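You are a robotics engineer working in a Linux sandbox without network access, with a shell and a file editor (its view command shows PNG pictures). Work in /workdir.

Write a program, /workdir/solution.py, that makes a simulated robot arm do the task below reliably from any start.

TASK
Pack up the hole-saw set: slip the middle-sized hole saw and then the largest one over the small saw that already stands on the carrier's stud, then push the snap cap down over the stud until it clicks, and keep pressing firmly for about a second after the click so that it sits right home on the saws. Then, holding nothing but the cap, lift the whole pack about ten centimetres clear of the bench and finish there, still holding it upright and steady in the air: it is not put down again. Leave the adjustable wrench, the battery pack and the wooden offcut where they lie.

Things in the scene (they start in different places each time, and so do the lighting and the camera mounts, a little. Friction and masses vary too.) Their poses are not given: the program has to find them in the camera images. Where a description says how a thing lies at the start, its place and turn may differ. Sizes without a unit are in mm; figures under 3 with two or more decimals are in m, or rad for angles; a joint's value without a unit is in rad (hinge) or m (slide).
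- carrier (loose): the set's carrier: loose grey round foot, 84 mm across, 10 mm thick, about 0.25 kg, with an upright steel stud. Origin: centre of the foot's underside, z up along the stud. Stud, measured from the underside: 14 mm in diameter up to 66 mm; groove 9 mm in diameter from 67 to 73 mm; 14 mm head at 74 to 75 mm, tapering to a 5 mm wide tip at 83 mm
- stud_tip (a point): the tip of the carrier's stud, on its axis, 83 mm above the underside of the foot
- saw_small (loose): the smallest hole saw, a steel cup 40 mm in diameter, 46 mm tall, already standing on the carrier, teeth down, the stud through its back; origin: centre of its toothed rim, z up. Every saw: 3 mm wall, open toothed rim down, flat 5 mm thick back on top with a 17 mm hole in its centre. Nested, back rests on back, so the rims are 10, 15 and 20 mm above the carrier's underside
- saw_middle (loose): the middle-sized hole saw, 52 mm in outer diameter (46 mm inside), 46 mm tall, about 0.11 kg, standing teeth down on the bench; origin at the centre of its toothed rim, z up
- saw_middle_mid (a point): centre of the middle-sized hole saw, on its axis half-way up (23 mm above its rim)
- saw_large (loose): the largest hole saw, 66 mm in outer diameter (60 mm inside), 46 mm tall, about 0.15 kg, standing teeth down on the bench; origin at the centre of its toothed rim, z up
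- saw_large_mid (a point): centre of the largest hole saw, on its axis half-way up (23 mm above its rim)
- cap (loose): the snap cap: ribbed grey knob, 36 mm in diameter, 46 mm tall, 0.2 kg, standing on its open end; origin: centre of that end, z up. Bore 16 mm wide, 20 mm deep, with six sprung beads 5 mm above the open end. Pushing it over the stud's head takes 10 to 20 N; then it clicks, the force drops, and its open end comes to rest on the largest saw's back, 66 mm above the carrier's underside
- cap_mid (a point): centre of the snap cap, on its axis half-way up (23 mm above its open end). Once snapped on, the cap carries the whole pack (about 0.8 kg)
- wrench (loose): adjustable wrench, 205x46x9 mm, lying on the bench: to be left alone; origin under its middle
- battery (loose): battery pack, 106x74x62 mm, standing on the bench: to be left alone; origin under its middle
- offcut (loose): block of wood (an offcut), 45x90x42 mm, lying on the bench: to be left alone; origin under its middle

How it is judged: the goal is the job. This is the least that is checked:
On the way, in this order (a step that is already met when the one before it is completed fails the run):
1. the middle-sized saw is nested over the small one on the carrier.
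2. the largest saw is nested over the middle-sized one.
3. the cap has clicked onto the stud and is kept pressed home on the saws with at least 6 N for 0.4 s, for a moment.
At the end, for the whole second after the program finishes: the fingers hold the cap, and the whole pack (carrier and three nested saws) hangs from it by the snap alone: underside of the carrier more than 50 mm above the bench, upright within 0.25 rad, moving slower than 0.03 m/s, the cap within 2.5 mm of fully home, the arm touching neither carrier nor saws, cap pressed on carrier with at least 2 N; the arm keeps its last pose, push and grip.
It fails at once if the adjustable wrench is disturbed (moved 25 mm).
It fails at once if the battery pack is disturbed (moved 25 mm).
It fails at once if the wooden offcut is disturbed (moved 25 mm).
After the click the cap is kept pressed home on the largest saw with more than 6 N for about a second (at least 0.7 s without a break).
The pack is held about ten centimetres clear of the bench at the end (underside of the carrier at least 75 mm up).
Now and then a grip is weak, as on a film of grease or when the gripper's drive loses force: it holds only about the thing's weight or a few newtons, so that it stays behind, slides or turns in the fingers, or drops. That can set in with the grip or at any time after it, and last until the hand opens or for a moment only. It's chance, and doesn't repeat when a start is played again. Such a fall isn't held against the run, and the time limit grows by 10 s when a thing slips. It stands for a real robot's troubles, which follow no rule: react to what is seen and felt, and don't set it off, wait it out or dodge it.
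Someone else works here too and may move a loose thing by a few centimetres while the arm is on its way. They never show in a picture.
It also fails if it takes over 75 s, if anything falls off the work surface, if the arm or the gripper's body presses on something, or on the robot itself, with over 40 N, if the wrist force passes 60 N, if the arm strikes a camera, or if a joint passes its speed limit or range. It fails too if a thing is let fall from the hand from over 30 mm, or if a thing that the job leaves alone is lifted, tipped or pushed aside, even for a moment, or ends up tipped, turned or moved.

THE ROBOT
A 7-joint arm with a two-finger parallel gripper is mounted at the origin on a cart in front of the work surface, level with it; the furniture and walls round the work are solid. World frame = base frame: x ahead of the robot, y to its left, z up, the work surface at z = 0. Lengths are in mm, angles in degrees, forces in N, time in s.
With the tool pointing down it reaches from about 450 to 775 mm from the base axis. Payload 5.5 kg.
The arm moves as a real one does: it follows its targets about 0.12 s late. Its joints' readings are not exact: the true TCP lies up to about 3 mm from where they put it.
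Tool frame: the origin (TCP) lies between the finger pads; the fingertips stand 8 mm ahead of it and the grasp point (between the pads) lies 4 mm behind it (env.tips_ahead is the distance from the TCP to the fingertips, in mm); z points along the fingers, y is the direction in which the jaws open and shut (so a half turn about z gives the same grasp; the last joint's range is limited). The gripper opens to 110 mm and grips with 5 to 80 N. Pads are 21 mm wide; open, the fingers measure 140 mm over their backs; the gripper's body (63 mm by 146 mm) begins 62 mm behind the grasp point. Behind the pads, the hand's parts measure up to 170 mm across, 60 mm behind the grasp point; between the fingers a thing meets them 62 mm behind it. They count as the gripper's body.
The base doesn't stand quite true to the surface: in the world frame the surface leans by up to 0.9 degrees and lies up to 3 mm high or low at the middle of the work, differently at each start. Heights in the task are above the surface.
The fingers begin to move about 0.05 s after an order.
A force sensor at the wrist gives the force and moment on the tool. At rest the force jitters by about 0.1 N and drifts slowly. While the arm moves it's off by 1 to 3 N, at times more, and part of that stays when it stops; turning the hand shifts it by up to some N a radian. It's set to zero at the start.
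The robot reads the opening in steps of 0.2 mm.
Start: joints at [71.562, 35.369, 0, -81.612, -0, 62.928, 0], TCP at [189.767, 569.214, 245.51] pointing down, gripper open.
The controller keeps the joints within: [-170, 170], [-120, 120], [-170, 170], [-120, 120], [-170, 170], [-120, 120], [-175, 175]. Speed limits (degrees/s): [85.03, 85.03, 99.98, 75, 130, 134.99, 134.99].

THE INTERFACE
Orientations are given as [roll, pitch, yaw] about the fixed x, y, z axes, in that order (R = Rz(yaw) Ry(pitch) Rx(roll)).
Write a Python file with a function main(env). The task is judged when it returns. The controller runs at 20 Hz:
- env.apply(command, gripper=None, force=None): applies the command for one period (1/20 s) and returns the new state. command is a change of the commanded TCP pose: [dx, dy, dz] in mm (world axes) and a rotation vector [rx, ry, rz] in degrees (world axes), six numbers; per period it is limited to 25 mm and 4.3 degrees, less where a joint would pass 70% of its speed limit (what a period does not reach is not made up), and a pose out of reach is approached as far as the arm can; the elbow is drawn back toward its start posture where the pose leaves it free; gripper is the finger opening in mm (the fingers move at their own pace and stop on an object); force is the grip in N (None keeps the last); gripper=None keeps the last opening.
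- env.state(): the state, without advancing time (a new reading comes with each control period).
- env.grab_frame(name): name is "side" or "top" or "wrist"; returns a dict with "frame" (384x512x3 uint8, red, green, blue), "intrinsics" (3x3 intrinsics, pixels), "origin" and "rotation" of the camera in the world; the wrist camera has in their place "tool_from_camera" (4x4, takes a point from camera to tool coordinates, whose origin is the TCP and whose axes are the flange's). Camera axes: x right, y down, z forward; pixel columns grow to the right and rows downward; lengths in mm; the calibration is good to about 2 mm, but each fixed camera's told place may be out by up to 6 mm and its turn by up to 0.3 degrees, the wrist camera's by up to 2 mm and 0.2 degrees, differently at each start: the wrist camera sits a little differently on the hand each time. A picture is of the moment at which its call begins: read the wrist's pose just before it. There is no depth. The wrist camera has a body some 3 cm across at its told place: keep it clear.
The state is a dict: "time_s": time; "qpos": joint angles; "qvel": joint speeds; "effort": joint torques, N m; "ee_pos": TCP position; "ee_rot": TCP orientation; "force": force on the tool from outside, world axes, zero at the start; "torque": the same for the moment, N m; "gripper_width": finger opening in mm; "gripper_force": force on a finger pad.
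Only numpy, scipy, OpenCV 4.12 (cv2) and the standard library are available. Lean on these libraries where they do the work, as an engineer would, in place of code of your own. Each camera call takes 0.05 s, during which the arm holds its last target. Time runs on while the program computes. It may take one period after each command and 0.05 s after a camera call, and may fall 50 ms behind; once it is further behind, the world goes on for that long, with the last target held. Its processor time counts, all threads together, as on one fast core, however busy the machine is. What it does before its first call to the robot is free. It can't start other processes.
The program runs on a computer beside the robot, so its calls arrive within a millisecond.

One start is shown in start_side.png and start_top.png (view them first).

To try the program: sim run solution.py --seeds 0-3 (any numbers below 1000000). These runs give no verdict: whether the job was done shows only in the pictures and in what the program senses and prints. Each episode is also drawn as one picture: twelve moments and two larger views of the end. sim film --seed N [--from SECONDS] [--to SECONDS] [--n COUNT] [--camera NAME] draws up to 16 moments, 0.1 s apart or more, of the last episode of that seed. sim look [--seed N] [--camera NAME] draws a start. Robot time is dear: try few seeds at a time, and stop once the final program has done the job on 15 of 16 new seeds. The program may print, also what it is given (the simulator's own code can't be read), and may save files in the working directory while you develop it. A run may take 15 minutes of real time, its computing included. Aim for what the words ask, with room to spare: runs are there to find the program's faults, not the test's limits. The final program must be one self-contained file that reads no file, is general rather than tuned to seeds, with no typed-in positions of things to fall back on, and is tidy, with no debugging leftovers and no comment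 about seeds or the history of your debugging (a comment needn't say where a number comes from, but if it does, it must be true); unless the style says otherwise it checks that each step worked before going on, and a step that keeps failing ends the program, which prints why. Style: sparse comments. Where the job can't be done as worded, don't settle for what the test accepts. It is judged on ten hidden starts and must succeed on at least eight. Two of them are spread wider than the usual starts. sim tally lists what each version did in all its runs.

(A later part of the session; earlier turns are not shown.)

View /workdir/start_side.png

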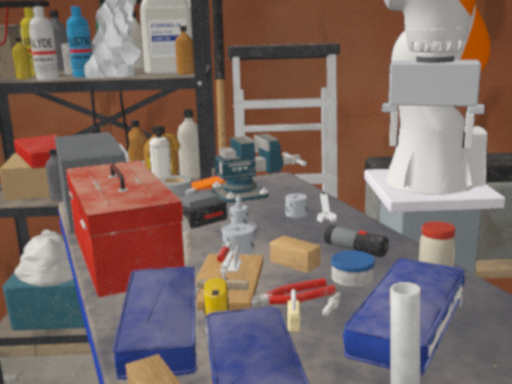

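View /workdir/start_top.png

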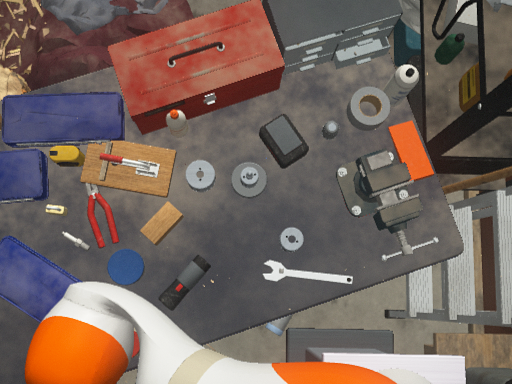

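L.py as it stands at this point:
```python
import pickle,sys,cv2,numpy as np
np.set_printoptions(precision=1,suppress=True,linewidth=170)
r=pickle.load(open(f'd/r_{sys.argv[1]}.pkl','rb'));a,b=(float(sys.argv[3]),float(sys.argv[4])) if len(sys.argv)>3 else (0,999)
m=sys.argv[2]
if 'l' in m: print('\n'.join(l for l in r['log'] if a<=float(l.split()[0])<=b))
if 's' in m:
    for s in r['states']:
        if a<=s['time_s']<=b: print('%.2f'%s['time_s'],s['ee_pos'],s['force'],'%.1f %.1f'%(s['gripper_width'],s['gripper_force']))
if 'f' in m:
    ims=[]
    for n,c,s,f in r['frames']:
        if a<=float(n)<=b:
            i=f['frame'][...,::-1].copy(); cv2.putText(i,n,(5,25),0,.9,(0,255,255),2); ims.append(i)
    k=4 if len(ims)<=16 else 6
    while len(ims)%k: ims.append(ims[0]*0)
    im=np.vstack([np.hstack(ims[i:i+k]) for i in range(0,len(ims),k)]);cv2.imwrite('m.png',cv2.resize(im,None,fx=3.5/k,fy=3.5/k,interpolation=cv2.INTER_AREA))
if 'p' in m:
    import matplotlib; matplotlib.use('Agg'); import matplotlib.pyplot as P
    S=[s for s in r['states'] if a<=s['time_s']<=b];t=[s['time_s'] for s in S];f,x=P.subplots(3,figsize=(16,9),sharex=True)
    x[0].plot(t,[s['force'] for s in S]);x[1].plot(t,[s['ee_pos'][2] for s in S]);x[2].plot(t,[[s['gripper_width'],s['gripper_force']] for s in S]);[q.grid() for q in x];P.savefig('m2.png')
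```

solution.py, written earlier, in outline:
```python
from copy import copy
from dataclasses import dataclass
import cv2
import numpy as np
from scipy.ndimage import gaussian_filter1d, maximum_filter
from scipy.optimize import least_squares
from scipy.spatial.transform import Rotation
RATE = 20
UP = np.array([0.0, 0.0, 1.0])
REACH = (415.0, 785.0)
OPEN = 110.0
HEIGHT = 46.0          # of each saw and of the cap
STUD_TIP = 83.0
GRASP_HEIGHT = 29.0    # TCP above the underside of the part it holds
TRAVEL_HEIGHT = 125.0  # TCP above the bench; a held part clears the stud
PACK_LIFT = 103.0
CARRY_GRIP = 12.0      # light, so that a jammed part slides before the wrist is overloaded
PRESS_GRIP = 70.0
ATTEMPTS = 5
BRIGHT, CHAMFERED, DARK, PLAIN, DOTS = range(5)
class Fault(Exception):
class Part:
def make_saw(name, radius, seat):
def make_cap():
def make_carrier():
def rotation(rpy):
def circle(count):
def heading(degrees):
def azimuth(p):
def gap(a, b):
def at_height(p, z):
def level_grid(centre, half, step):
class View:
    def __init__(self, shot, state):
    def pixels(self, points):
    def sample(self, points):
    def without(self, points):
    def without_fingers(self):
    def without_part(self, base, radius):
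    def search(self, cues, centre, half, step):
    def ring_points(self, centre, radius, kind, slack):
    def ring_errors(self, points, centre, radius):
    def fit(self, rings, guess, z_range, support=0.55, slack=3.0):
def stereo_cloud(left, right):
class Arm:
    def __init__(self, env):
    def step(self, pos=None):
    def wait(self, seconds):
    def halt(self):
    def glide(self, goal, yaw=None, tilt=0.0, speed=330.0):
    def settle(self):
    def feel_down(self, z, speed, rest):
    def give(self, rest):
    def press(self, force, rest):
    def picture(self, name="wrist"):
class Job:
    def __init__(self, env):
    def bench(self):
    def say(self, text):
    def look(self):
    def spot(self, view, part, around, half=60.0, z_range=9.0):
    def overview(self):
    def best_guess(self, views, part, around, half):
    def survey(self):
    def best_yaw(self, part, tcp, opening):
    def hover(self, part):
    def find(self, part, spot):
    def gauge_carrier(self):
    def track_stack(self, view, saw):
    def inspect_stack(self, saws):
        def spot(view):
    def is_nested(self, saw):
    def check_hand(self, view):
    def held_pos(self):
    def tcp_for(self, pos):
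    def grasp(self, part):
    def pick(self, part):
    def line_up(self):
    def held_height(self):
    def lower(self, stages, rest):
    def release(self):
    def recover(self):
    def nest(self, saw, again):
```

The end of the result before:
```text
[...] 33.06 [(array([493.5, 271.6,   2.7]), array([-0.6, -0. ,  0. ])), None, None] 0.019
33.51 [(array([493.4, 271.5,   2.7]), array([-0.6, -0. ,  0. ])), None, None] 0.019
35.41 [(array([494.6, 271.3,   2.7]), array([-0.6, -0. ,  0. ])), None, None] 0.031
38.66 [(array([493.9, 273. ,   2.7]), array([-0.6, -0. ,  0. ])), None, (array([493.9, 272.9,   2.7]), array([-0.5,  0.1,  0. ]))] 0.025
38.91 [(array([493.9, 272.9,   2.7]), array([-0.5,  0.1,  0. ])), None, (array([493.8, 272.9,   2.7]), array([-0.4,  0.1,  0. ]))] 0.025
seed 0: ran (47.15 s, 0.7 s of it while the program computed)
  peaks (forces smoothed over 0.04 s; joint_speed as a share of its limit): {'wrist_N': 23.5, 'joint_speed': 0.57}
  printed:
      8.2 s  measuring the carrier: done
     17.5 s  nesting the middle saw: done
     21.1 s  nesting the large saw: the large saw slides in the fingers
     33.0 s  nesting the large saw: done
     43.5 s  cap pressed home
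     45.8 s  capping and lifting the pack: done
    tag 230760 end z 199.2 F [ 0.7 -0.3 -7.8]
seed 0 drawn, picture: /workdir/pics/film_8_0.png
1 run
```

```bash
cd /workdir; python3 L.py 230760 l | cut -c1-190; python3 L.py 230760 sf 20.2 22.5;  python3 L.py 230760 s 39 44.5
```

View /workdir/pics/film_8_0.png

```text
4.46 survey [] -> None | car [496.4 271.9   0. ] off [0. 0. 0.] hand None h 0.0
4.46 best_yaw ['carrier', array([496.4, 271.9,  29. ]), 102.0] -> -148.46992255840703 | car [496.4 271.9   0. ] off [0. 0. 0.] hand None h 0.0
6.65 spot ['carrier', array([496.4, 271.9,   0. ]), 75, 14] -> True | car [497.  269.8   3.9] off [0. 0. 0.] hand None h 0.0
7.45 spot ['carrier', array([497. , 269.8,   3.9]), 60, 10] -> True | car [496.6 269.5   3.3] off [0. 0. 0.] hand None h 0.0
8.25 spot ['carrier', array([496.6, 269.5,   3.3]), 60, 10] -> True | car [497.  269.7   4. ] off [0. 0. 0.] hand None h 0.0
8.25 track_stack ['small saw'] -> True | car [496.7 269.6   2.6] off [ 0.4 -1.   0. ] hand None h 0.0
8.25 gauge_carrier [] -> None | car [496.7 269.6   2.6] off [ 0.4 -1.   0. ] hand None h 0.0
8.25 say ['measuring the carrier: done'] -> None | car [496.7 269.6   2.6] off [ 0.4 -1.   0. ] hand None h 0.0
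8.25 best_yaw ['middle saw', array([437.9, 175.9,  29. ]), 70.0] -> -123.12055332745365 | car [496.7 269.6   2.6] off [ 0.4 -1.   0. ] hand None h 0.0
9.25 spot ['middle saw', array([437.9, 175.9,   2.6]), 75] -> True | car [496.7 269.6   2.6] off [ 0.4 -1.   0. ] hand None h 0.0
9.25 track_stack ['small saw'] -> True | car [498.8 269.5   2.6] off [ 0.2 -0.7  0. ] hand None h 0.0
9.25 best_yaw ['middle saw', array([438.8, 174.4,  30. ]), 70.0] -> -123.12055332745365 | car [498.8 269.5   2.6] off [ 0.2 -0.7  0. ] hand None h 0.0
11.40 check_hand [] -> [ 1.4 -1.3 -0. ] | car [498.8 269.5   2.6] off [ 0.2 -0.7  0. ] hand [ 0.3 -1.8 29. ] h -1.5
11.85 check_hand [] -> [-0.  0. -0.] | car [498.8 269.5   2.6] off [ 0.2 -0.7  0. ] hand [ 0.3 -1.8 29. ] h 12.6
12.60 best_yaw ['carrier', array([498.8, 269.5,  46.6]), 66.0] -> -123.12055332745365 | car [498.8 269.5   2.6] off [ 0.2 -0.7  0. ] hand [ 0.3 -1.8 29. ] h 92.3
13.55 check_hand [] -> [-0.1 -0.1 -4.3] | car [498.8 269.5   2.6] off [ 0.2 -0.7  0. ] hand [ 0.5 -1.8 33.3] h 91.6
13.55 track_stack ['small saw'] -> True | car [497.4 269.9   2.6] off [ 0.2 -0.7  0. ] hand [ 0.5 -1.8 33.3] h 91.6
13.70 line_up [] -> None | car [497.4 269.9   2.6] off [ 0.2 -0.7  0. ] hand [ 0.5 -1.8 33.3] h 91.1
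16.20 lower [array([ 1.3, -0.4, -0.6])] -> None | car [497.4 269.9   2.6] off [ 0.2 -0.7  0. ] hand [ 0.5 -1.8 33.3] h 14.6
17.15 best_yaw ['carrier', array([497.4, 269.9,  31.2]), 102.0] -> -123.12055332745365 | car [497.4 269.9   2.2] off [ 0.2 -0.7  0. ] hand [ 0.5 -1.8 33.3] h 0.0
17.50 track_stack ['middle saw'] -> True | car [497.4 269.8   2.2] off [-0.1 -0.1  0. ] hand [ 0.5 -1.8 33.3] h 0.0
17.50 is_nested ['middle saw'] -> True | car [497.4 269.8   2.2] off [-0.1 -0.1  0. ] hand [ 0.5 -1.8 33.3] h 0.0
17.50 say ['nesting the middle saw: done'] -> None | car [497.4 269.8   2.2] off [-0.1 -0.1  0. ] hand [ 0.5 -1.8 33.3] h 0.0
17.50 best_yaw ['large saw', array([446.9, 399.4,  29. ]), 84.0] -> -123.12055332745365 | car [497.4 269.8   2.2] off [-0.1 -0.1  0. ] hand [ 0.5 -1.8 33.3] h 0.0
18.55 spot ['large saw', array([446.9, 399.4,   2.2]), 75] -> True | car [497.4 269.8   2.2] off [-0.1 -0.1  0. ] hand [ 0.5 -1.8 33.3] h 0.0
18.55 spot ['cap', array([532.4, 429.4,   0. ])] -> True | car [497.4 269.8   2.2] off [-0.1 -0.1  0. ] hand [ 0.5 -1.8 33.3] h 0.0
18.55 track_stack ['middle saw'] -> False | car [497.4 269.8   2.2] off [-0.1 -0.1  0. ] hand [ 0.5 -1.8 33.3] h 0.0
18.55 best_yaw ['large saw', array([448. , 396.5,  32. ]), 84.0] -> -123.12055332745365 | car [497.4 269.8   2.2] off [-0.1 -0.1  0. ] hand [ 0.5 -1.8 33.3] h 0.0
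20.70 check_hand [] -> [ 1.  -1.8 -0.1] | car [497.4 269.8   2.2] off [-0.1 -0.1  0. ] hand [ 1.  -1.9 29.1] h 1.1
21.15 check_hand [] -> [ 0.   0.2 -9. ] | car [497.4 269.8   2.2] off [-0.1 -0.1  0. ] hand [ 0.8 -1.8 38.1] h 6.2
21.15 say ['nesting the large saw: the large saw slides in the fingers'] -> None | car [497.4 269.8   2.2] off [-0.1 -0.1  0. ] hand [ 0.8 -1.8 38.1] h 6.2
22.60 best_yaw ['carrier', array([497.4, 269.8,  31.2]), 102.0] -> -123.12055332745365 | car [497.4 269.8   2.2] off [-0.1 -0.1  0. ] hand [ 0.8 -1.8 38.1] h 0.0
23.60 track_stack ['large saw'] -> False | car [497.4 269.8   2.2] off [-0.1 -0.1  0. ] hand [ 0.8 -1.8 38.1] h 0.0
23.60 track_stack ['middle saw'] -> True | car [497.4 269.8   2.2] off [-0.1 -0.1  0. ] hand [ 0.8 -1.8 38.1] h 0.0
23.60 is_nested ['large saw'] -> False | car [497.4 269.8   2.2] off [-0.1 -0.1  0. ] hand [ 0.8 -1.8 38.1] h 0.0
23.60 best_yaw ['large saw', array([448.2, 396.4,  32.3]), 84.0] -> -123.12055332745365 | car [497.4 269.8   2.2] off [-0.1 -0.1  0. ] hand [ 0.8 -1.8 38.1] h 0.0
24.65 spot ['large saw', array([448.2, 396.4,   2.2]), 75] -> True | car [497.4 269.8   2.2] off [-0.1 -0.1  0. ] hand [ 0.8 -1.8 38.1] h 0.0
24.65 spot ['cap', array([531.7, 426.4,   6.3])] -> True | car [497.4 269.8   2.2] off [-0.1 -0.1  0. ] hand [ 0.8 -1.8 38.1] h 0.0
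24.65 track_stack ['middle saw'] -> False | car [497.4 269.8   2.2] off [-0.1 -0.1  0. ] hand [ 0.8 -1.8 38.1] h 0.0
24.65 best_yaw ['large saw', array([449.1, 394.9,  32. ]), 84.0] -> -123.12055332745365 | car [497.4 269.8   2.2] off [-0.1 -0.1  0. ] hand [ 0.8 -1.8 38.1] h 0.0
26.80 check_hand [] -> [ 1.5 -1.1 -0. ] | car [497.4 269.8   2.2] off [-0.1 -0.1  0. ] hand [ 0.1 -1.9 29. ] h 1.0
27.25 check_hand [] -> [-0. -0.  0.] | car [497.4 269.8   2.2] off [-0.1 -0.1  0. ] hand [ 0.1 -1.9 29. ] h 15.3
28.00 best_yaw ['carrier', array([497.4, 269.8,  51.2]), 80.0] -> -123.12055332745365 | car [497.4 269.8   2.2] off [-0.1 -0.1  0. ] hand [ 0.1 -1.9 29. ] h 92.5
29.00 check_hand [] -> [ 0.  0. -0.] | car [497.4 269.8   2.2] off [-0.1 -0.1  0. ] hand [ 0.1 -1.9 29. ] h 95.9
29.00 track_stack ['middle saw'] -> True | car [497.4 269.8   2.2] off [-0.1 -0.1  0. ] hand [ 0.1 -1.9 29. ] h 95.9
29.20 line_up [] -> None | car [497.4 269.8   2.2] off [-0.1 -0.1  0. ] hand [ 0.1 -1.9 29. ] h 93.5
31.65 lower [array([ 1. , -0.7, -0.8])] -> None | car [497.4 269.8   2.2] off [-0.1 -0.1  0. ] hand [ 0.1 -1.9 29. ] h 19.7
32.60 best_yaw ['carrier', array([497.4, 269.8,  30.9]), 102.0] -> -123.12055332745365 | car [497.4 269.8   1.9] off [-0.1 -0.1  0. ] hand [ 0.1 -1.9 29. ] h 0.0
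32.95 track_stack ['large saw'] -> True | car [497.4 269.8   1.9] off [-0.3  0.2  0. ] hand [ 0.1 -1.9 29. ] h 0.0
32.95 is_nested ['large saw'] -> True | car [497.4 269.8   1.9] off [-0.3  0.2  0. ] hand [ 0.1 -1.9 29. ] h 0.0
32.95 say ['nesting the large saw: done'] -> None | car [497.4 269.8   1.9] off [-0.3  0.2  0. ] hand [ 0.1 -1.9 29. ] h 0.0
32.95 best_yaw ['cap', array([531.8, 426.4,  35.2]), 54.0] -> -123.12055332745365 | car [497.4 269.8   1.9] off [-0.3  0.2  0. ] hand [ 0.1 -1.9 29. ] h 0.0
34.15 spot ['cap', array([531.8, 426.4,   1.9]), 75] -> True | car [497.4 269.8   1.9] off [-0.3  0.2  0. ] hand [ 0.1 -1.9 29. ] h 0.0
34.15 best_yaw ['cap', array([532.3, 427.3,  36.7]), 54.0] -> -123.12055332745365 | car [497.4 269.8   1.9] off [-0.3  0.2  0. ] hand [ 0.1 -1.9 29. ] h 0.0
36.25 check_hand [] -> [ 1.7 -0.7  0.5] | car [497.4 269.8   1.9] off [-0.3  0.2  0. ] hand [-0.3 -1.8 28.5] h 4.5
36.70 check_hand [] -> [ 0. -0.  0.] | car [497.4 269.8   1.9] off [-0.3  0.2  0. ] hand [-0.3 -1.9 28.4] h 18.7
37.45 best_yaw ['carrier', array([497.4, 269.8,  96.9]), 50.0] -> -123.12055332745365 | car [497.4 269.8   1.9] off [-0.3  0.2  0. ] hand [-0.3 -1.9 28.4] h 93.2
38.60 check_hand [] -> [-0.  -0.  -0.1] | car [497.4 269.8   1.9] off [-0.3  0.2  0. ] hand [-0.3 -1.8 28.5] h 95.9
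38.60 track_stack ['large saw'] -> True | car [497.4 269.8   1.9] off [-0.3  0.2  0. ] hand [-0.3 -1.8 28.5] h 95.9
38.80 line_up [] -> None | car [497.4 269.8   1.9] off [-0.3  0.2  0. ] hand [-0.3 -1.8 28.5] h 93.4
39.75 lower [array([ 1.5, -0. , -1.5])] -> None | car [497.4 269.8   1.9] off [-0.3  0.2  0. ] hand [-0.3 -1.8 28.5] h 77.1
43.55 press_home [] -> None | car [497.4 269.8   1.9] off [-0.3  0.2  0. ] hand [-0.3 -1.8 28.5] h 68.7
43.55 say ['cap pressed home'] -> None | car [497.4 269.8   1.9] off [-0.3  0.2  0. ] hand [-0.3 -1.8 28.5] h 68.7
43.60 check_hand [] -> [ 0.  -0.1 -0.2] | car [497.4 269.8   1.9] off [-0.3  0.2  0. ] hand [-0.2 -1.9 28.7] h 68.6
44.10 check_hand [] -> [-0.  0.  0.] | car [497.4 269.8   1.9] off [-0.3  0.2  0. ] hand [-0.3 -1.9 28.7] h 77.7
45.50 check_hand [] -> [0.1 0.1 0.2] | car [497.4 269.8   1.9] off [-0.3  0.2  0. ] hand [-0.4 -1.9 28.5] h 168.8
45.80 check_hand [] -> [-0.1 -0.1 -0.3] | car [497.4 269.8   1.9] off [-0.3  0.2  0. ] hand [-0.2 -1.9 28.8] h 168.6
45.80 say ['capping and lifting the pack: done'] -> None | car [497.4 269.8   1.9] off [-0.3  0.2  0. ] hand [-0.2 -1.9 28.8] h 168.6
20.20 [448.1 396.3  34.1] [ 1.  -0.5 -0.5] 84.0 0.0
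20.25 [448.1 396.3  33.1] [ 0.9 -0.3 -0.5] 84.0 0.0
20.30 [448.2 396.3  32.6] [ 0.9 -0.3  0. ] 84.0 0.0
20.35 [448.2 396.4  32.4] [ 1.  -0.3 -0.1] 84.0 0.0
20.40 [448.2 396.4  32.3] [ 0.8 -0.4  0. ] 84.0 0.0
20.45 [448.2 396.4  32.3] [ 1.  -0.3  0.1] 74.8 0.0
20.50 [448.2 396.4  32.3] [ 1.2 -0.5  0.1] 65.8 12.0
20.55 [448.2 396.4  32.3] [ 0.8 -0.5  0.1] 65.8 12.0
20.60 [448.2 396.4  32.3] [ 1.1 -0.5  0.3] 65.8 12.0
20.65 [448.2 396.4  32.3] [ 0.9 -0.4  0.4] 65.8 12.0
20.70 [448.2 396.4  32.3] [ 0.8 -0.4 -0. ] 64.4 11.7
20.80 [448.2 396.4  32.3] [ 1.1 -0.  -0.7] 64.4 12.0
20.85 [448.2 396.4  32.6] [ 1.  -0.4 -1.8] 64.4 12.0
20.90 [448.1 396.3  33.7] [ 1.1 -0.4 -3.1] 64.4 12.0
20.95 [448.1 396.3  36.2] [ 0.7 -0.4 -2.1] 64.4 12.0
21.00 [448.1 396.3  39.6] [ 0.4 -0.5 -1. ] 64.4 12.0
21.05 [448.2 396.4  43. ] [ 0.7 -0.3 -0.1] 64.4 12.0
21.10 [448.3 396.4  45.3] [ 1.3 -0.   0.1] 64.4 12.0
21.15 [448.3 396.4  46.5] [ 1.2  0.  -0.6] 64.4 12.0
21.25 [448.2 396.4  47.1] [ 1.  -0.2 -0.8] 64.4 12.0
21.30 [448.3 396.4  46.7] [ 0.9  0.3 -0.8] 64.4 12.0
21.35 [448.2 396.4  45.7] [ 0.9 -0.3 -0.9] 64.4 12.0
21.40 [448.2 396.4  44.3] [ 1.1  0.3 -1.2] 64.4 12.0
21.45 [448.2 396.4  42.9] [ 1.1 -0.2 -1.2] 64.4 12.0
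21.50 [448.2 396.4  41.4] [ 0.9 -0.1 -1.5] 64.4 12.0
21.55 [448.4 396.4  40.3] [-3.1 -2.8 23.7] 64.4 12.0
21.60 [448.5 396.6  39.2] [-0.7 -1.9 22. ] 64.4 12.0
21.65 [448.5 396.6  39.3] [ 1.4  0.8 -0.3] 64.4 12.0
21.70 [448.4 396.4  39.7] [ 0.8 -0.4  0. ] 71.9 0.0
21.75 [448.4 396.4  40.1] [1.  0.4 0.1] 76.0 0.0
21.80 [448.4 396.4  40.2] [ 1.2 -0.1  0.1] 77.7 0.0
21.85 [448.4 396.4  40.3] [ 1.3 -0.1  0.2] 78.2 0.0
21.90 [448.4 396.4  40.3] [ 1.   0.  -0.1] 78.2 0.0
21.95 [448.3 396.4  40.5] [ 1.  -0.1 -0.5] 78.4 0.0
22.00 [448.3 396.4  41.1] [ 0.8  0.1 -0.8] 78.4 0.0
22.05 [448.3 396.3  42.9] [ 0.8 -0.2 -1.7] 78.4 0.0
22.10 [448.2 396.3  46.5] [ 0.9 -0.7 -1.8] 78.4 0.0
22.15 [448.2 396.3  52.4] [ 0.8 -0.1 -2.9] 78.4 0.0
22.20 [448.2 396.3  60.6] [ 0.8 -0.  -2.5] 78.4 0.0
22.25 [448.3 396.4  70.6] [ 0.2 -0.6 -0.9] 78.4 0.0
22.30 [448.4 396.4  81.7] [ 1.3  0.6 -0.6] 78.4 0.0
22.35 [448.5 396.5  93.3] [ 0.6  0.8 -0.2] 78.4 0.0
22.40 [448.5 396.6 104.6] [0.6 0.3 1. ] 78.4 0.0
22.45 [448.6 396.6 114.9] [0.9 0.4 1.9] 78.4 0.0
22.50 [448.6 396.6 123.4] [ 0.7 -0.2  2.7] 78.4 0.0
39.00 [495.5 270.6 116.9] [ 0.8 -0.1 -2.1] 35.1 70.0
39.05 [495.5 270.6 116. ] [ 1.1 -0.  -1.8] 35.1 70.0
39.10 [495.5 270.6 115.3] [ 0.8  0.2 -1.7] 35.1 70.0
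39.15 [495.5 270.6 114.6] [ 0.8  0.4 -2. ] 35.1 70.0
39.20 [495.5 270.6 114. ] [ 0.6  0.1 -2.2] 35.1 70.0
39.25 [495.5 270.6 113.4] [ 0.7  0.1 -1.9] 35.1 70.0
39.30 [495.5 270.6 112.8] [ 0.9 -0.  -1.9] 35.1 70.0
39.35 [495.5 270.7 112.2] [ 0.8  0.  -1.9] 35.1 70.0
39.40 [495.5 270.6 111.6] [ 1.  -0.3 -1.7] 35.1 70.0
39.45 [495.5 270.6 111. ] [ 0.7 -0.3 -1.7] 35.1 70.0
39.50 [495.5 270.6 110.4] [ 0.6 -0.1 -1.8] 35.1 70.0
39.55 [495.5 270.6 109.8] [ 1.1 -0.3 -2. ] 35.1 70.0
39.60 [495.5 270.6 109.2] [ 1.4 -0.7 -0.9] 35.1 70.0
39.65 [495.6 270.6 108.6] [ 1.8 -1.7 -0.1] 35.1 70.0
39.70 [495.6 270.5 108. ] [ 2.  -1.7 -0.4] 35.1 70.0
39.75 [495.6 270.5 107.4] [ 1.9 -1.9  0. ] 35.1 70.0
39.80 [495.6 270.5 106.9] [ 1.8 -2.1  0.9] 35.1 70.0
39.85 [495.7 270.5 106.6] [ 2.2 -2.2  1.3] 35.1 70.0
39.90 [495.7 270.5 106.3] [ 2.4 -1.9  1.3] 35.1 70.0
39.95 [495.7 270.5 106.1] [ 2.3 -2.1  2.1] 35.1 70.0
40.00 [495.7 270.5 105.9] [ 2.3 -2.   2.8] 35.1 70.0
40.05 [495.7 270.6 105.7] [ 1.8 -2.   3.3] 35.1 70.0
40.10 [495.7 270.6 105.5] [ 1.8 -2.3  3.9] 35.1 70.0
40.15 [495.7 270.6 105.4] [ 1.8 -2.2  4.3] 35.1 70.0
40.20 [495.8 270.6 105.2] [ 2.1 -2.2  5. ] 35.1 70.0
40.25 [495.8 270.6 105.1] [ 2.  -2.6  5.4] 35.1 70.0
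40.30 [495.8 270.6 104.9] [ 1.9 -2.4  5.8] 35.1 70.0
40.35 [495.8 270.6 104.8] [ 2.3 -2.8  5.9] 35.1 70.0
40.40 [495.8 270.6 104.6] [ 2.3 -2.7  6.1] 35.1 70.0
40.45 [495.8 270.6 104.4] [ 1.8 -2.3  6.6] 35.1 70.0
40.50 [495.8 270.6 104.3] [ 1.6 -2.3  6.5] 35.1 70.0
40.55 [495.8 270.6 104.1] [ 1.6 -2.3  6.4] 35.1 70.0
40.60 [495.8 270.6 104. ] [ 1.5 -2.   5.7] 35.1 70.0
40.65 [495.7 270.6 103.8] [ 1.5 -2.4  5. ] 35.1 70.0
40.70 [495.7 270.5 103.6] [ 1.7 -2.5  3.6] 35.1 70.0
40.75 [495.7 270.5 103.4] [ 1.8 -2.5  2.6] 35.1 70.0
40.80 [495.7 270.5 103.2] [ 1.4 -2.4  6. ] 35.1 70.0
40.85 [495.7 270.6 103.1] [ 1.  -2.3  6.4] 35.1 70.0
40.90 [495.7 270.6 103. ] [ 1.8 -2.1  4.3] 35.1 70.0
40.95 [495.7 270.6 102.8] [ 1.7 -1.8  3.4] 35.1 70.0
41.00 [495.7 270.6 102.6] [ 2.  -1.5  1.7] 35.1 70.0
41.05 [495.7 270.6 102.4] [ 1.9 -1.5  0.4] 35.1 70.0
41.10 [495.7 270.6 102.1] [ 1.5 -1.1 -1.6] 35.1 70.0
41.15 [495.6 270.6 101.9] [ 1.2 -0.5 -3.6] 35.1 70.0
41.20 [495.5 270.6 101.6] [ 1.2 -0.  -7. ] 35.1 70.0
41.25 [495.4 270.6 101.4] [ 1.2 -0.3 -6.2] 35.1 70.0
41.30 [495.4 270.6 101.1] [ 1.3  0.  -7.7] 35.1 70.0
41.35 [495.4 270.6 100.9] [ 1.4  0.1 -7.9] 35.1 70.0
41.40 [495.4 270.6 100.7] [ 1.1 -0.3 -7.6] 35.1 70.0
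41.45 [495.4 270.6 100.5] [ 1.3 -0.3 -7.5] 35.1 70.0
41.50 [495.4 270.6 100.3] [ 1.  -0.  -7.5] 35.1 70.0
41.55 [495.4 270.6 100.1] [ 0.9 -0.1 -7.2] 35.1 70.0
41.60 [495.4 270.6  99.9] [ 1.1 -0.2 -4.3] 35.1 70.0
41.65 [495.4 270.6  99.8] [ 0.9 -0.4 -3.1] 35.1 70.0
41.70 [495.5 270.6  99.6] [ 1.1 -0.1 -2.1] 35.1 70.0
41.75 [495.5 270.6  99.5] [ 1.   0.2 -2. ] 35.1 70.0
41.80 [495.5 270.6  99.3] [ 1.  -0.2 -1.7] 35.1 70.0
41.85 [495.5 270.7  99.2] [-0.  -0.3  4.4] 35.1 70.0
41.90 [495.6 270.7  99.1] [-0.3 -0.9  9.2] 35.1 70.0
41.95 [495.7 270.7  99. ] [-0.9 -1.  13.1] 35.1 70.0
42.00 [495.7 270.8  98.9] [-1.3 -1.  16.9] 35.1 70.0
42.05 [495.8 270.8  98.9] [-1.8 -1.2 19.3] 35.1 70.0
42.10 [495.8 270.8  98.9] [-2.2 -1.5 21.6] 35.1 70.0
42.15 [495.8 270.9  98.8] [-2.5 -1.4 23.2] 35.1 70.0
42.20 [495.8 270.9  98.8] [-2.7 -1.4 23.3] 35.1 70.0
42.25 [495.8 270.9  98.8] [-2.3 -1.6 22.9] 35.1 70.0
42.30 [495.8 270.9  98.9] [-2.3 -1.6 22.3] 35.1 70.0
42.35 [495.8 270.8  98.9] [-2.1 -1.6 21.6] 35.1 70.0
42.40 [495.8 270.8  98.9] [-2.  -1.4 21.1] 35.1 70.0
42.45 [495.8 270.8  98.9] [-1.8 -1.6 20.3] 35.1 70.0
42.50 [495.7 270.8  98.9] [-1.9 -1.5 19.8] 35.1 70.0
42.55 [495.7 270.8  98.9] [-1.8 -1.3 19.7] 35.1 70.0
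42.60 [495.7 270.8  98.9] [-1.7 -1.6 19.2] 35.1 70.0
42.65 [495.7 270.8  98.9] [-1.7 -1.5 19.1] 35.1 70.0
42.70 [495.7 270.8  98.9] [-1.4 -1.3 19. ] 35.1 70.0
42.75 [495.7 270.8  98.9] [-1.7 -1.2 18.6] 35.1 70.0
42.80 [495.7 270.8  98.9] [-1.4 -1.3 18.7] 35.1 70.0
42.85 [495.7 270.8  98.9] [-1.4 -1.4 18.6] 35.1 70.0
42.90 [495.7 270.8  98.9] [-1.4 -1.1 18.6] 35.1 70.0
42.95 [495.7 270.8  98.9] [-1.2 -1.2 18.9] 35.1 70.0
43.00 [495.7 270.8  98.9] [-1.4 -1.4 18.6] 35.1 70.0
43.05 [495.7 270.8  98.9] [-1.3 -1.2 18.4] 35.1 70.0
43.10 [495.7 270.8  98.9] [-1.2 -1.5 18.4] 35.1 70.0
43.15 [495.7 270.8  98.9] [-1.3 -1.2 18.6] 35.1 70.0
43.20 [495.7 270.8  98.9] [-1.5 -1.1 18.3] 35.1 70.0
43.25 [495.7 270.8  98.9] [-1.3 -1.3 18.4] 35.1 70.0
43.30 [495.7 270.8  98.9] [-1.3 -1.4 18.4] 35.1 70.0
43.35 [495.7 270.8  98.9] [-1.1 -1.1 16.4] 35.1 70.0
43.40 [495.6 270.7  99. ] [-0.6 -1.3 13.8] 35.1 70.0
43.45 [495.6 270.7  99. ] [-0.4 -0.7 10.7] 35.1 70.0
43.50 [495.6 270.7  99.1] [ 0.2 -0.7  8.3] 35.1 70.0
43.55 [495.5 270.7  99.1] [ 0.2 -0.6  6. ] 35.1 70.0
43.60 [495.5 270.7  99.1] [ 0.3 -0.5  4.5] 35.1 70.0
43.70 [495.5 270.6  99.2] [ 0.9 -0.2  1.7] 35.1 70.0
43.75 [495.4 270.6  99.6] [ 0.5 -0.1 -3.4] 35.1 70.0
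43.80 [495.2 270.5 101. ] [ 0.8 -0.1 -9. ] 35.1 70.0
43.85 [495.1 270.5 103.6] [ 0.7 -0.2 -7.4] 35.1 70.0
43.90 [495.2 270.5 106. ] [ 0.9 -0.1 -6.2] 35.1 70.0
43.95 [495.3 270.5 107.3] [ 1.  -0.1 -6.7] 35.1 70.0
44.00 [495.3 270.5 107.9] [ 1.  -0.3 -7.3] 35.1 70.0
44.05 [495.3 270.5 108.2] [ 1.  -0.5 -7.6] 35.1 70.0
44.10 [495.2 270.5 108.2] [ 1.1 -0.3 -7.7] 35.1 70.0
44.20 [495.2 270.5 108.3] [ 0.9 -0.2 -7.9] 35.1 70.0
44.25 [495.2 270.5 108.4] [ 1.2 -0.3 -8.2] 35.1 70.0
44.30 [495.2 270.5 108.6] [ 0.9 -0.3 -8.7] 35.1 70.0
44.35 [495.1 270.5 109.4] [ 0.5 -0.2 -9.4] 35.1 70.0
44.40 [495.1 270.5 111. ] [ 0.7 -0.1 -9.6] 35.1 70.0
44.45 [495.1 270.5 113.6] [ 0.6  0.9 -9.7] 35.1 70.0
44.50 [495.1 270.5 117.2] [ 1.3  0.1 -9. ] 35.1 70.0
```

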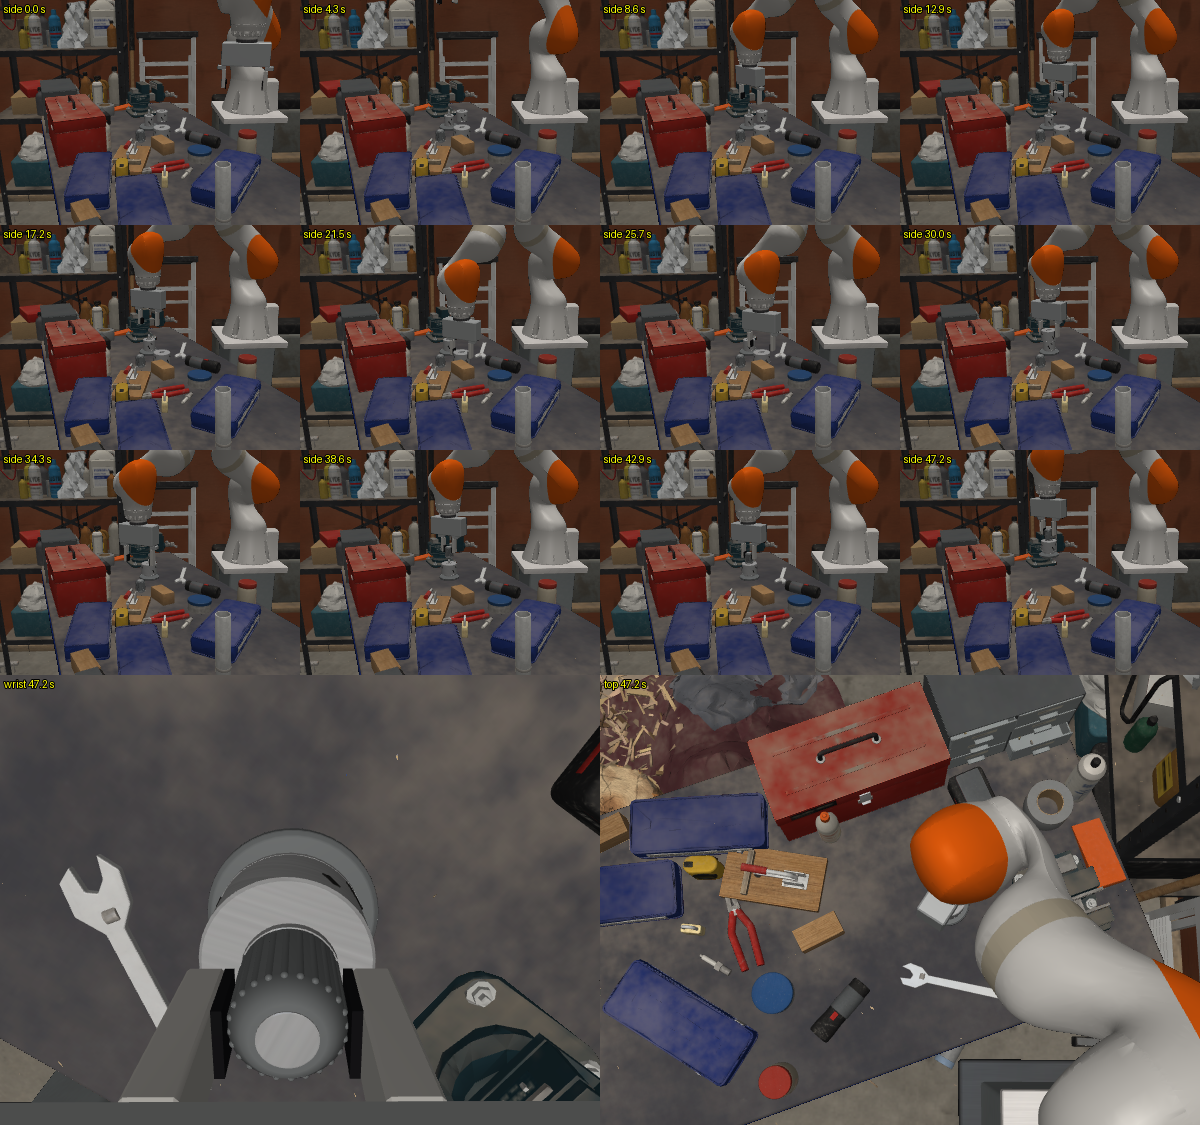

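```bash
cd /workdir; python3 L.py 230760 s 11.0 13.6 | awk '{printf "%s | ", $0} NR%2==0{print ""}'; python3 L.py 230760 s 26.4 27.3; cat > t8.py <<'E'
from solution import *
import pickle,glob
np.set_printoptions(precision=2,suppress=True,linewidth=200)
exec(open('t7.py').read().split("def tri")[1].split("r=pickle")[0].join(["def tri",""]))
r=pickle.load(open('d/r_230760.pkl','rb'))
vs=[View(f,s) for n,c,s,f in r['frames'] if 34<float(n)<36.4];cap=make_cap()
print(len(vs),[v.fit(cap.rings,[532,427,7],5) for v in vs])
print(tri(vs[:2],cap.rings[0],[532.3,427.3,7.]),tri(vs[:2],(9,46,BRIGHT),[532.3,427.3,5.]))
print(vs[2].fit([(9,46,BRIGHT)],[533.5,426.5,5],5),vs[2].tcp)
E
python3 t8.py
```

```text
11.00 [438.8 174.2  30.4] [ 1.3 -0.2 -0.6] 69.9 0.0 | 11.05 [438.8 174.3  30.2] [ 1.2 -0.2 -0.2] 69.9 0.0 | 
11.10 [438.9 174.3  30.1] [ 1.  -0.5 -0.1] 69.9 0.0 | 11.15 [438.9 174.3  30.1] [ 1.  -0.2 -0.3] 61.0 0.0 | 
11.20 [438.9 174.3  30.1] [ 0.7 -1.   0.1] 50.8 12.0 | 11.25 [438.9 174.3  30.1] [ 0.9 -0.5  0.2] 50.8 12.0 | 
11.30 [438.9 174.3  30.1] [ 0.9 -0.4  0.4] 50.8 12.0 | 11.35 [438.9 174.3  30.1] [ 0.8 -0.4  0.3] 50.8 12.0 | 
11.40 [438.9 174.3  30.1] [ 0.7 -0.5  0.6] 50.8 12.0 | 11.50 [438.9 174.3  30.1] [ 0.9 -0.2 -1.3] 50.8 12.0 | 
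11.55 [438.8 174.2  30.4] [ 1.1 -0.  -2. ] 50.8 12.0 | 11.60 [438.8 174.2  31.5] [ 0.6 -0.2 -2.5] 50.8 12.0 | 
11.65 [438.8 174.2  34. ] [ 1.1 -0.3 -1.6] 50.8 12.0 | 11.70 [438.8 174.2  37.5] [ 0.8 -0.7 -0.8] 50.8 12.0 | 
11.75 [438.9 174.3  40.8] [ 1.2 -1.   0.2] 50.8 12.0 | 11.80 [439.  174.3  43.1] [ 1.2 -0.1  0.3] 50.8 12.0 | 
11.85 [439.  174.3  44.3] [ 0.9 -0.4 -0.3] 50.8 12.0 | 11.95 [438.9 174.3  45. ] [ 1.3 -0.3 -1.4] 50.8 12.0 | 
12.00 [438.9 174.3  45.2] [ 1.2 -0.3 -1.8] 50.8 12.0 | 12.05 [438.8 174.2  45.8] [ 0.9 -0.2 -2.7] 50.8 12.0 | 
12.10 [438.8 174.2  47.6] [ 0.9 -0.4 -3.4] 50.8 12.0 | 12.15 [438.7 174.2  51.2] [ 1.5 -0.4 -3.7] 50.8 12.0 | 
12.20 [438.7 174.2  56.9] [ 1.1 -0.8 -2.8] 50.8 12.0 | 12.25 [438.7 174.2  64.9] [ 1.   0.6 -3.1] 50.8 12.0 | 
12.30 [438.8 174.2  74.6] [ 0.6  0.  -2.6] 50.8 12.0 | 12.35 [438.9 174.3  85.3] [ 1.6  0.4 -1.6] 50.8 12.0 | 
12.40 [439.  174.3  96. ] [ 0.1  0.3 -0.8] 50.8 12.0 | 12.45 [439.1 174.3 105.9] [-0.1 -0.1  1.5] 50.8 12.0 | 
12.50 [439.2 174.4 114.1] [0.9 0.6 1.1] 50.8 12.0 | 12.55 [439.2 174.4 120.1] [0.9 0.3 1.8] 50.8 12.0 | 
12.60 [439.1 174.4 123.9] [1.4 0.2 1. ] 50.8 12.0 | 12.65 [439.1 174.4 126. ] [ 1.  -0.2  0.2] 50.8 12.0 | 
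12.70 [439.1 174.4 126.9] [ 0.7 -0.8 -0.6] 50.8 12.0 | 12.75 [439.5 175.  127.3] [-0.3 -1.5 -0.6] 50.8 12.0 | 
12.80 [440.7 176.6 127.5] [-0.5 -1.8 -0.8] 50.6 9.9 | 12.85 [443.2 179.9 127.5] [-1.1 -2.6 -0.8] 50.6 12.0 | 
12.90 [447.2 185.3 127.5] [-0.7 -2.5 -1.4] 50.6 12.0 | 12.95 [452.6 192.9 127.6] [-0.3 -2.9 -0.6] 50.6 12.0 | 
13.00 [459.1 202.4 127.6] [ 0.6 -2.5 -0.9] 50.6 12.0 | 13.05 [466.1 213.2 127.6] [ 1.  -1.5 -0.8] 50.6 12.0 | 
13.10 [473.2 224.7 127.6] [ 1.7  0.6 -1.6] 50.6 12.0 | 13.15 [479.8 236.2 127.6] [ 2.6  0.2 -1.1] 50.6 12.0 | 
13.20 [485.6 246.8 127.6] [ 2.   1.6 -0.6] 50.6 12.0 | 13.25 [490.2 255.6 127.6] [ 2.4  2.4 -1.1] 50.6 12.0 | 
13.30 [493.4 262.2 127.6] [ 2.8  2.  -1.7] 50.6 12.0 | 13.35 [495.5 266.4 127.6] [ 2.3  1.7 -0.8] 50.6 12.0 | 
13.40 [496.6 268.6 127.5] [ 1.5  1.1 -1.1] 50.6 12.0 | 13.45 [497.1 269.7 127.5] [ 0.9  0.7 -0.7] 50.6 12.0 | 
13.50 [497.3 270.1 127.5] [ 0.9  0.1 -1.1] 50.6 12.0 | 13.55 [497.4 270.2 127.5] [ 0.8 -0.  -1.1] 50.6 12.0 | 
26.40 [449.3 394.7  32.6] [ 1.  -0.4 -0.1] 84.0 0.0
26.45 [449.3 394.7  32.4] [ 0.9 -0.3 -0. ] 84.0 0.0
26.50 [449.3 394.7  32.3] [ 0.8 -0.2  0.2] 84.0 0.0
26.55 [449.3 394.7  32.3] [ 0.9 -0.5 -0.2] 74.8 0.0
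26.60 [449.3 394.7  32.3] [ 0.8 -1.3 -0.2] 64.4 12.0
26.65 [449.3 394.7  32.3] [ 0.8 -0.4 -0.1] 64.4 12.0
26.70 [449.3 394.7  32.3] [ 0.7 -0.2 -0. ] 64.4 12.0
26.75 [449.3 394.7  32.2] [ 0.6 -0.2  0.1] 64.4 12.0
26.80 [449.3 394.7  32.2] [ 0.6 -0.4 -0.1] 64.4 12.0
26.90 [449.3 394.7  32.3] [ 0.6 -0.4 -0.8] 64.4 12.0
26.95 [449.3 394.7  32.5] [ 0.7 -0.4 -2.3] 64.4 12.0
27.00 [449.2 394.6  33.6] [ 0.4 -0.2 -2.5] 64.4 12.0
27.05 [449.2 394.6  36.1] [ 0.7 -0.6 -2.4] 64.4 12.0
27.10 [449.2 394.6  39.6] [ 1.7 -0.1 -1.3] 64.4 12.0
27.15 [449.3 394.7  42.9] [ 1.2 -0.5 -0.1] 64.4 12.0
27.20 [449.4 394.8  45.3] [ 0.5 -0.4  0.1] 64.4 12.0
27.25 [449.4 394.8  46.4] [ 1.2 -0.4 -1. ] 64.4 12.0
3 [array([532.37, 427.38,   7.88]), array([532.19, 426.81,   5.87]), array([533.99, 426.26,   6.79])]
[531.81 426.49   4.91  17.24] [532.11 426.69   6.07   8.92]
[533.13 424.82   4.56] [532.19 426.83  34.88]
```

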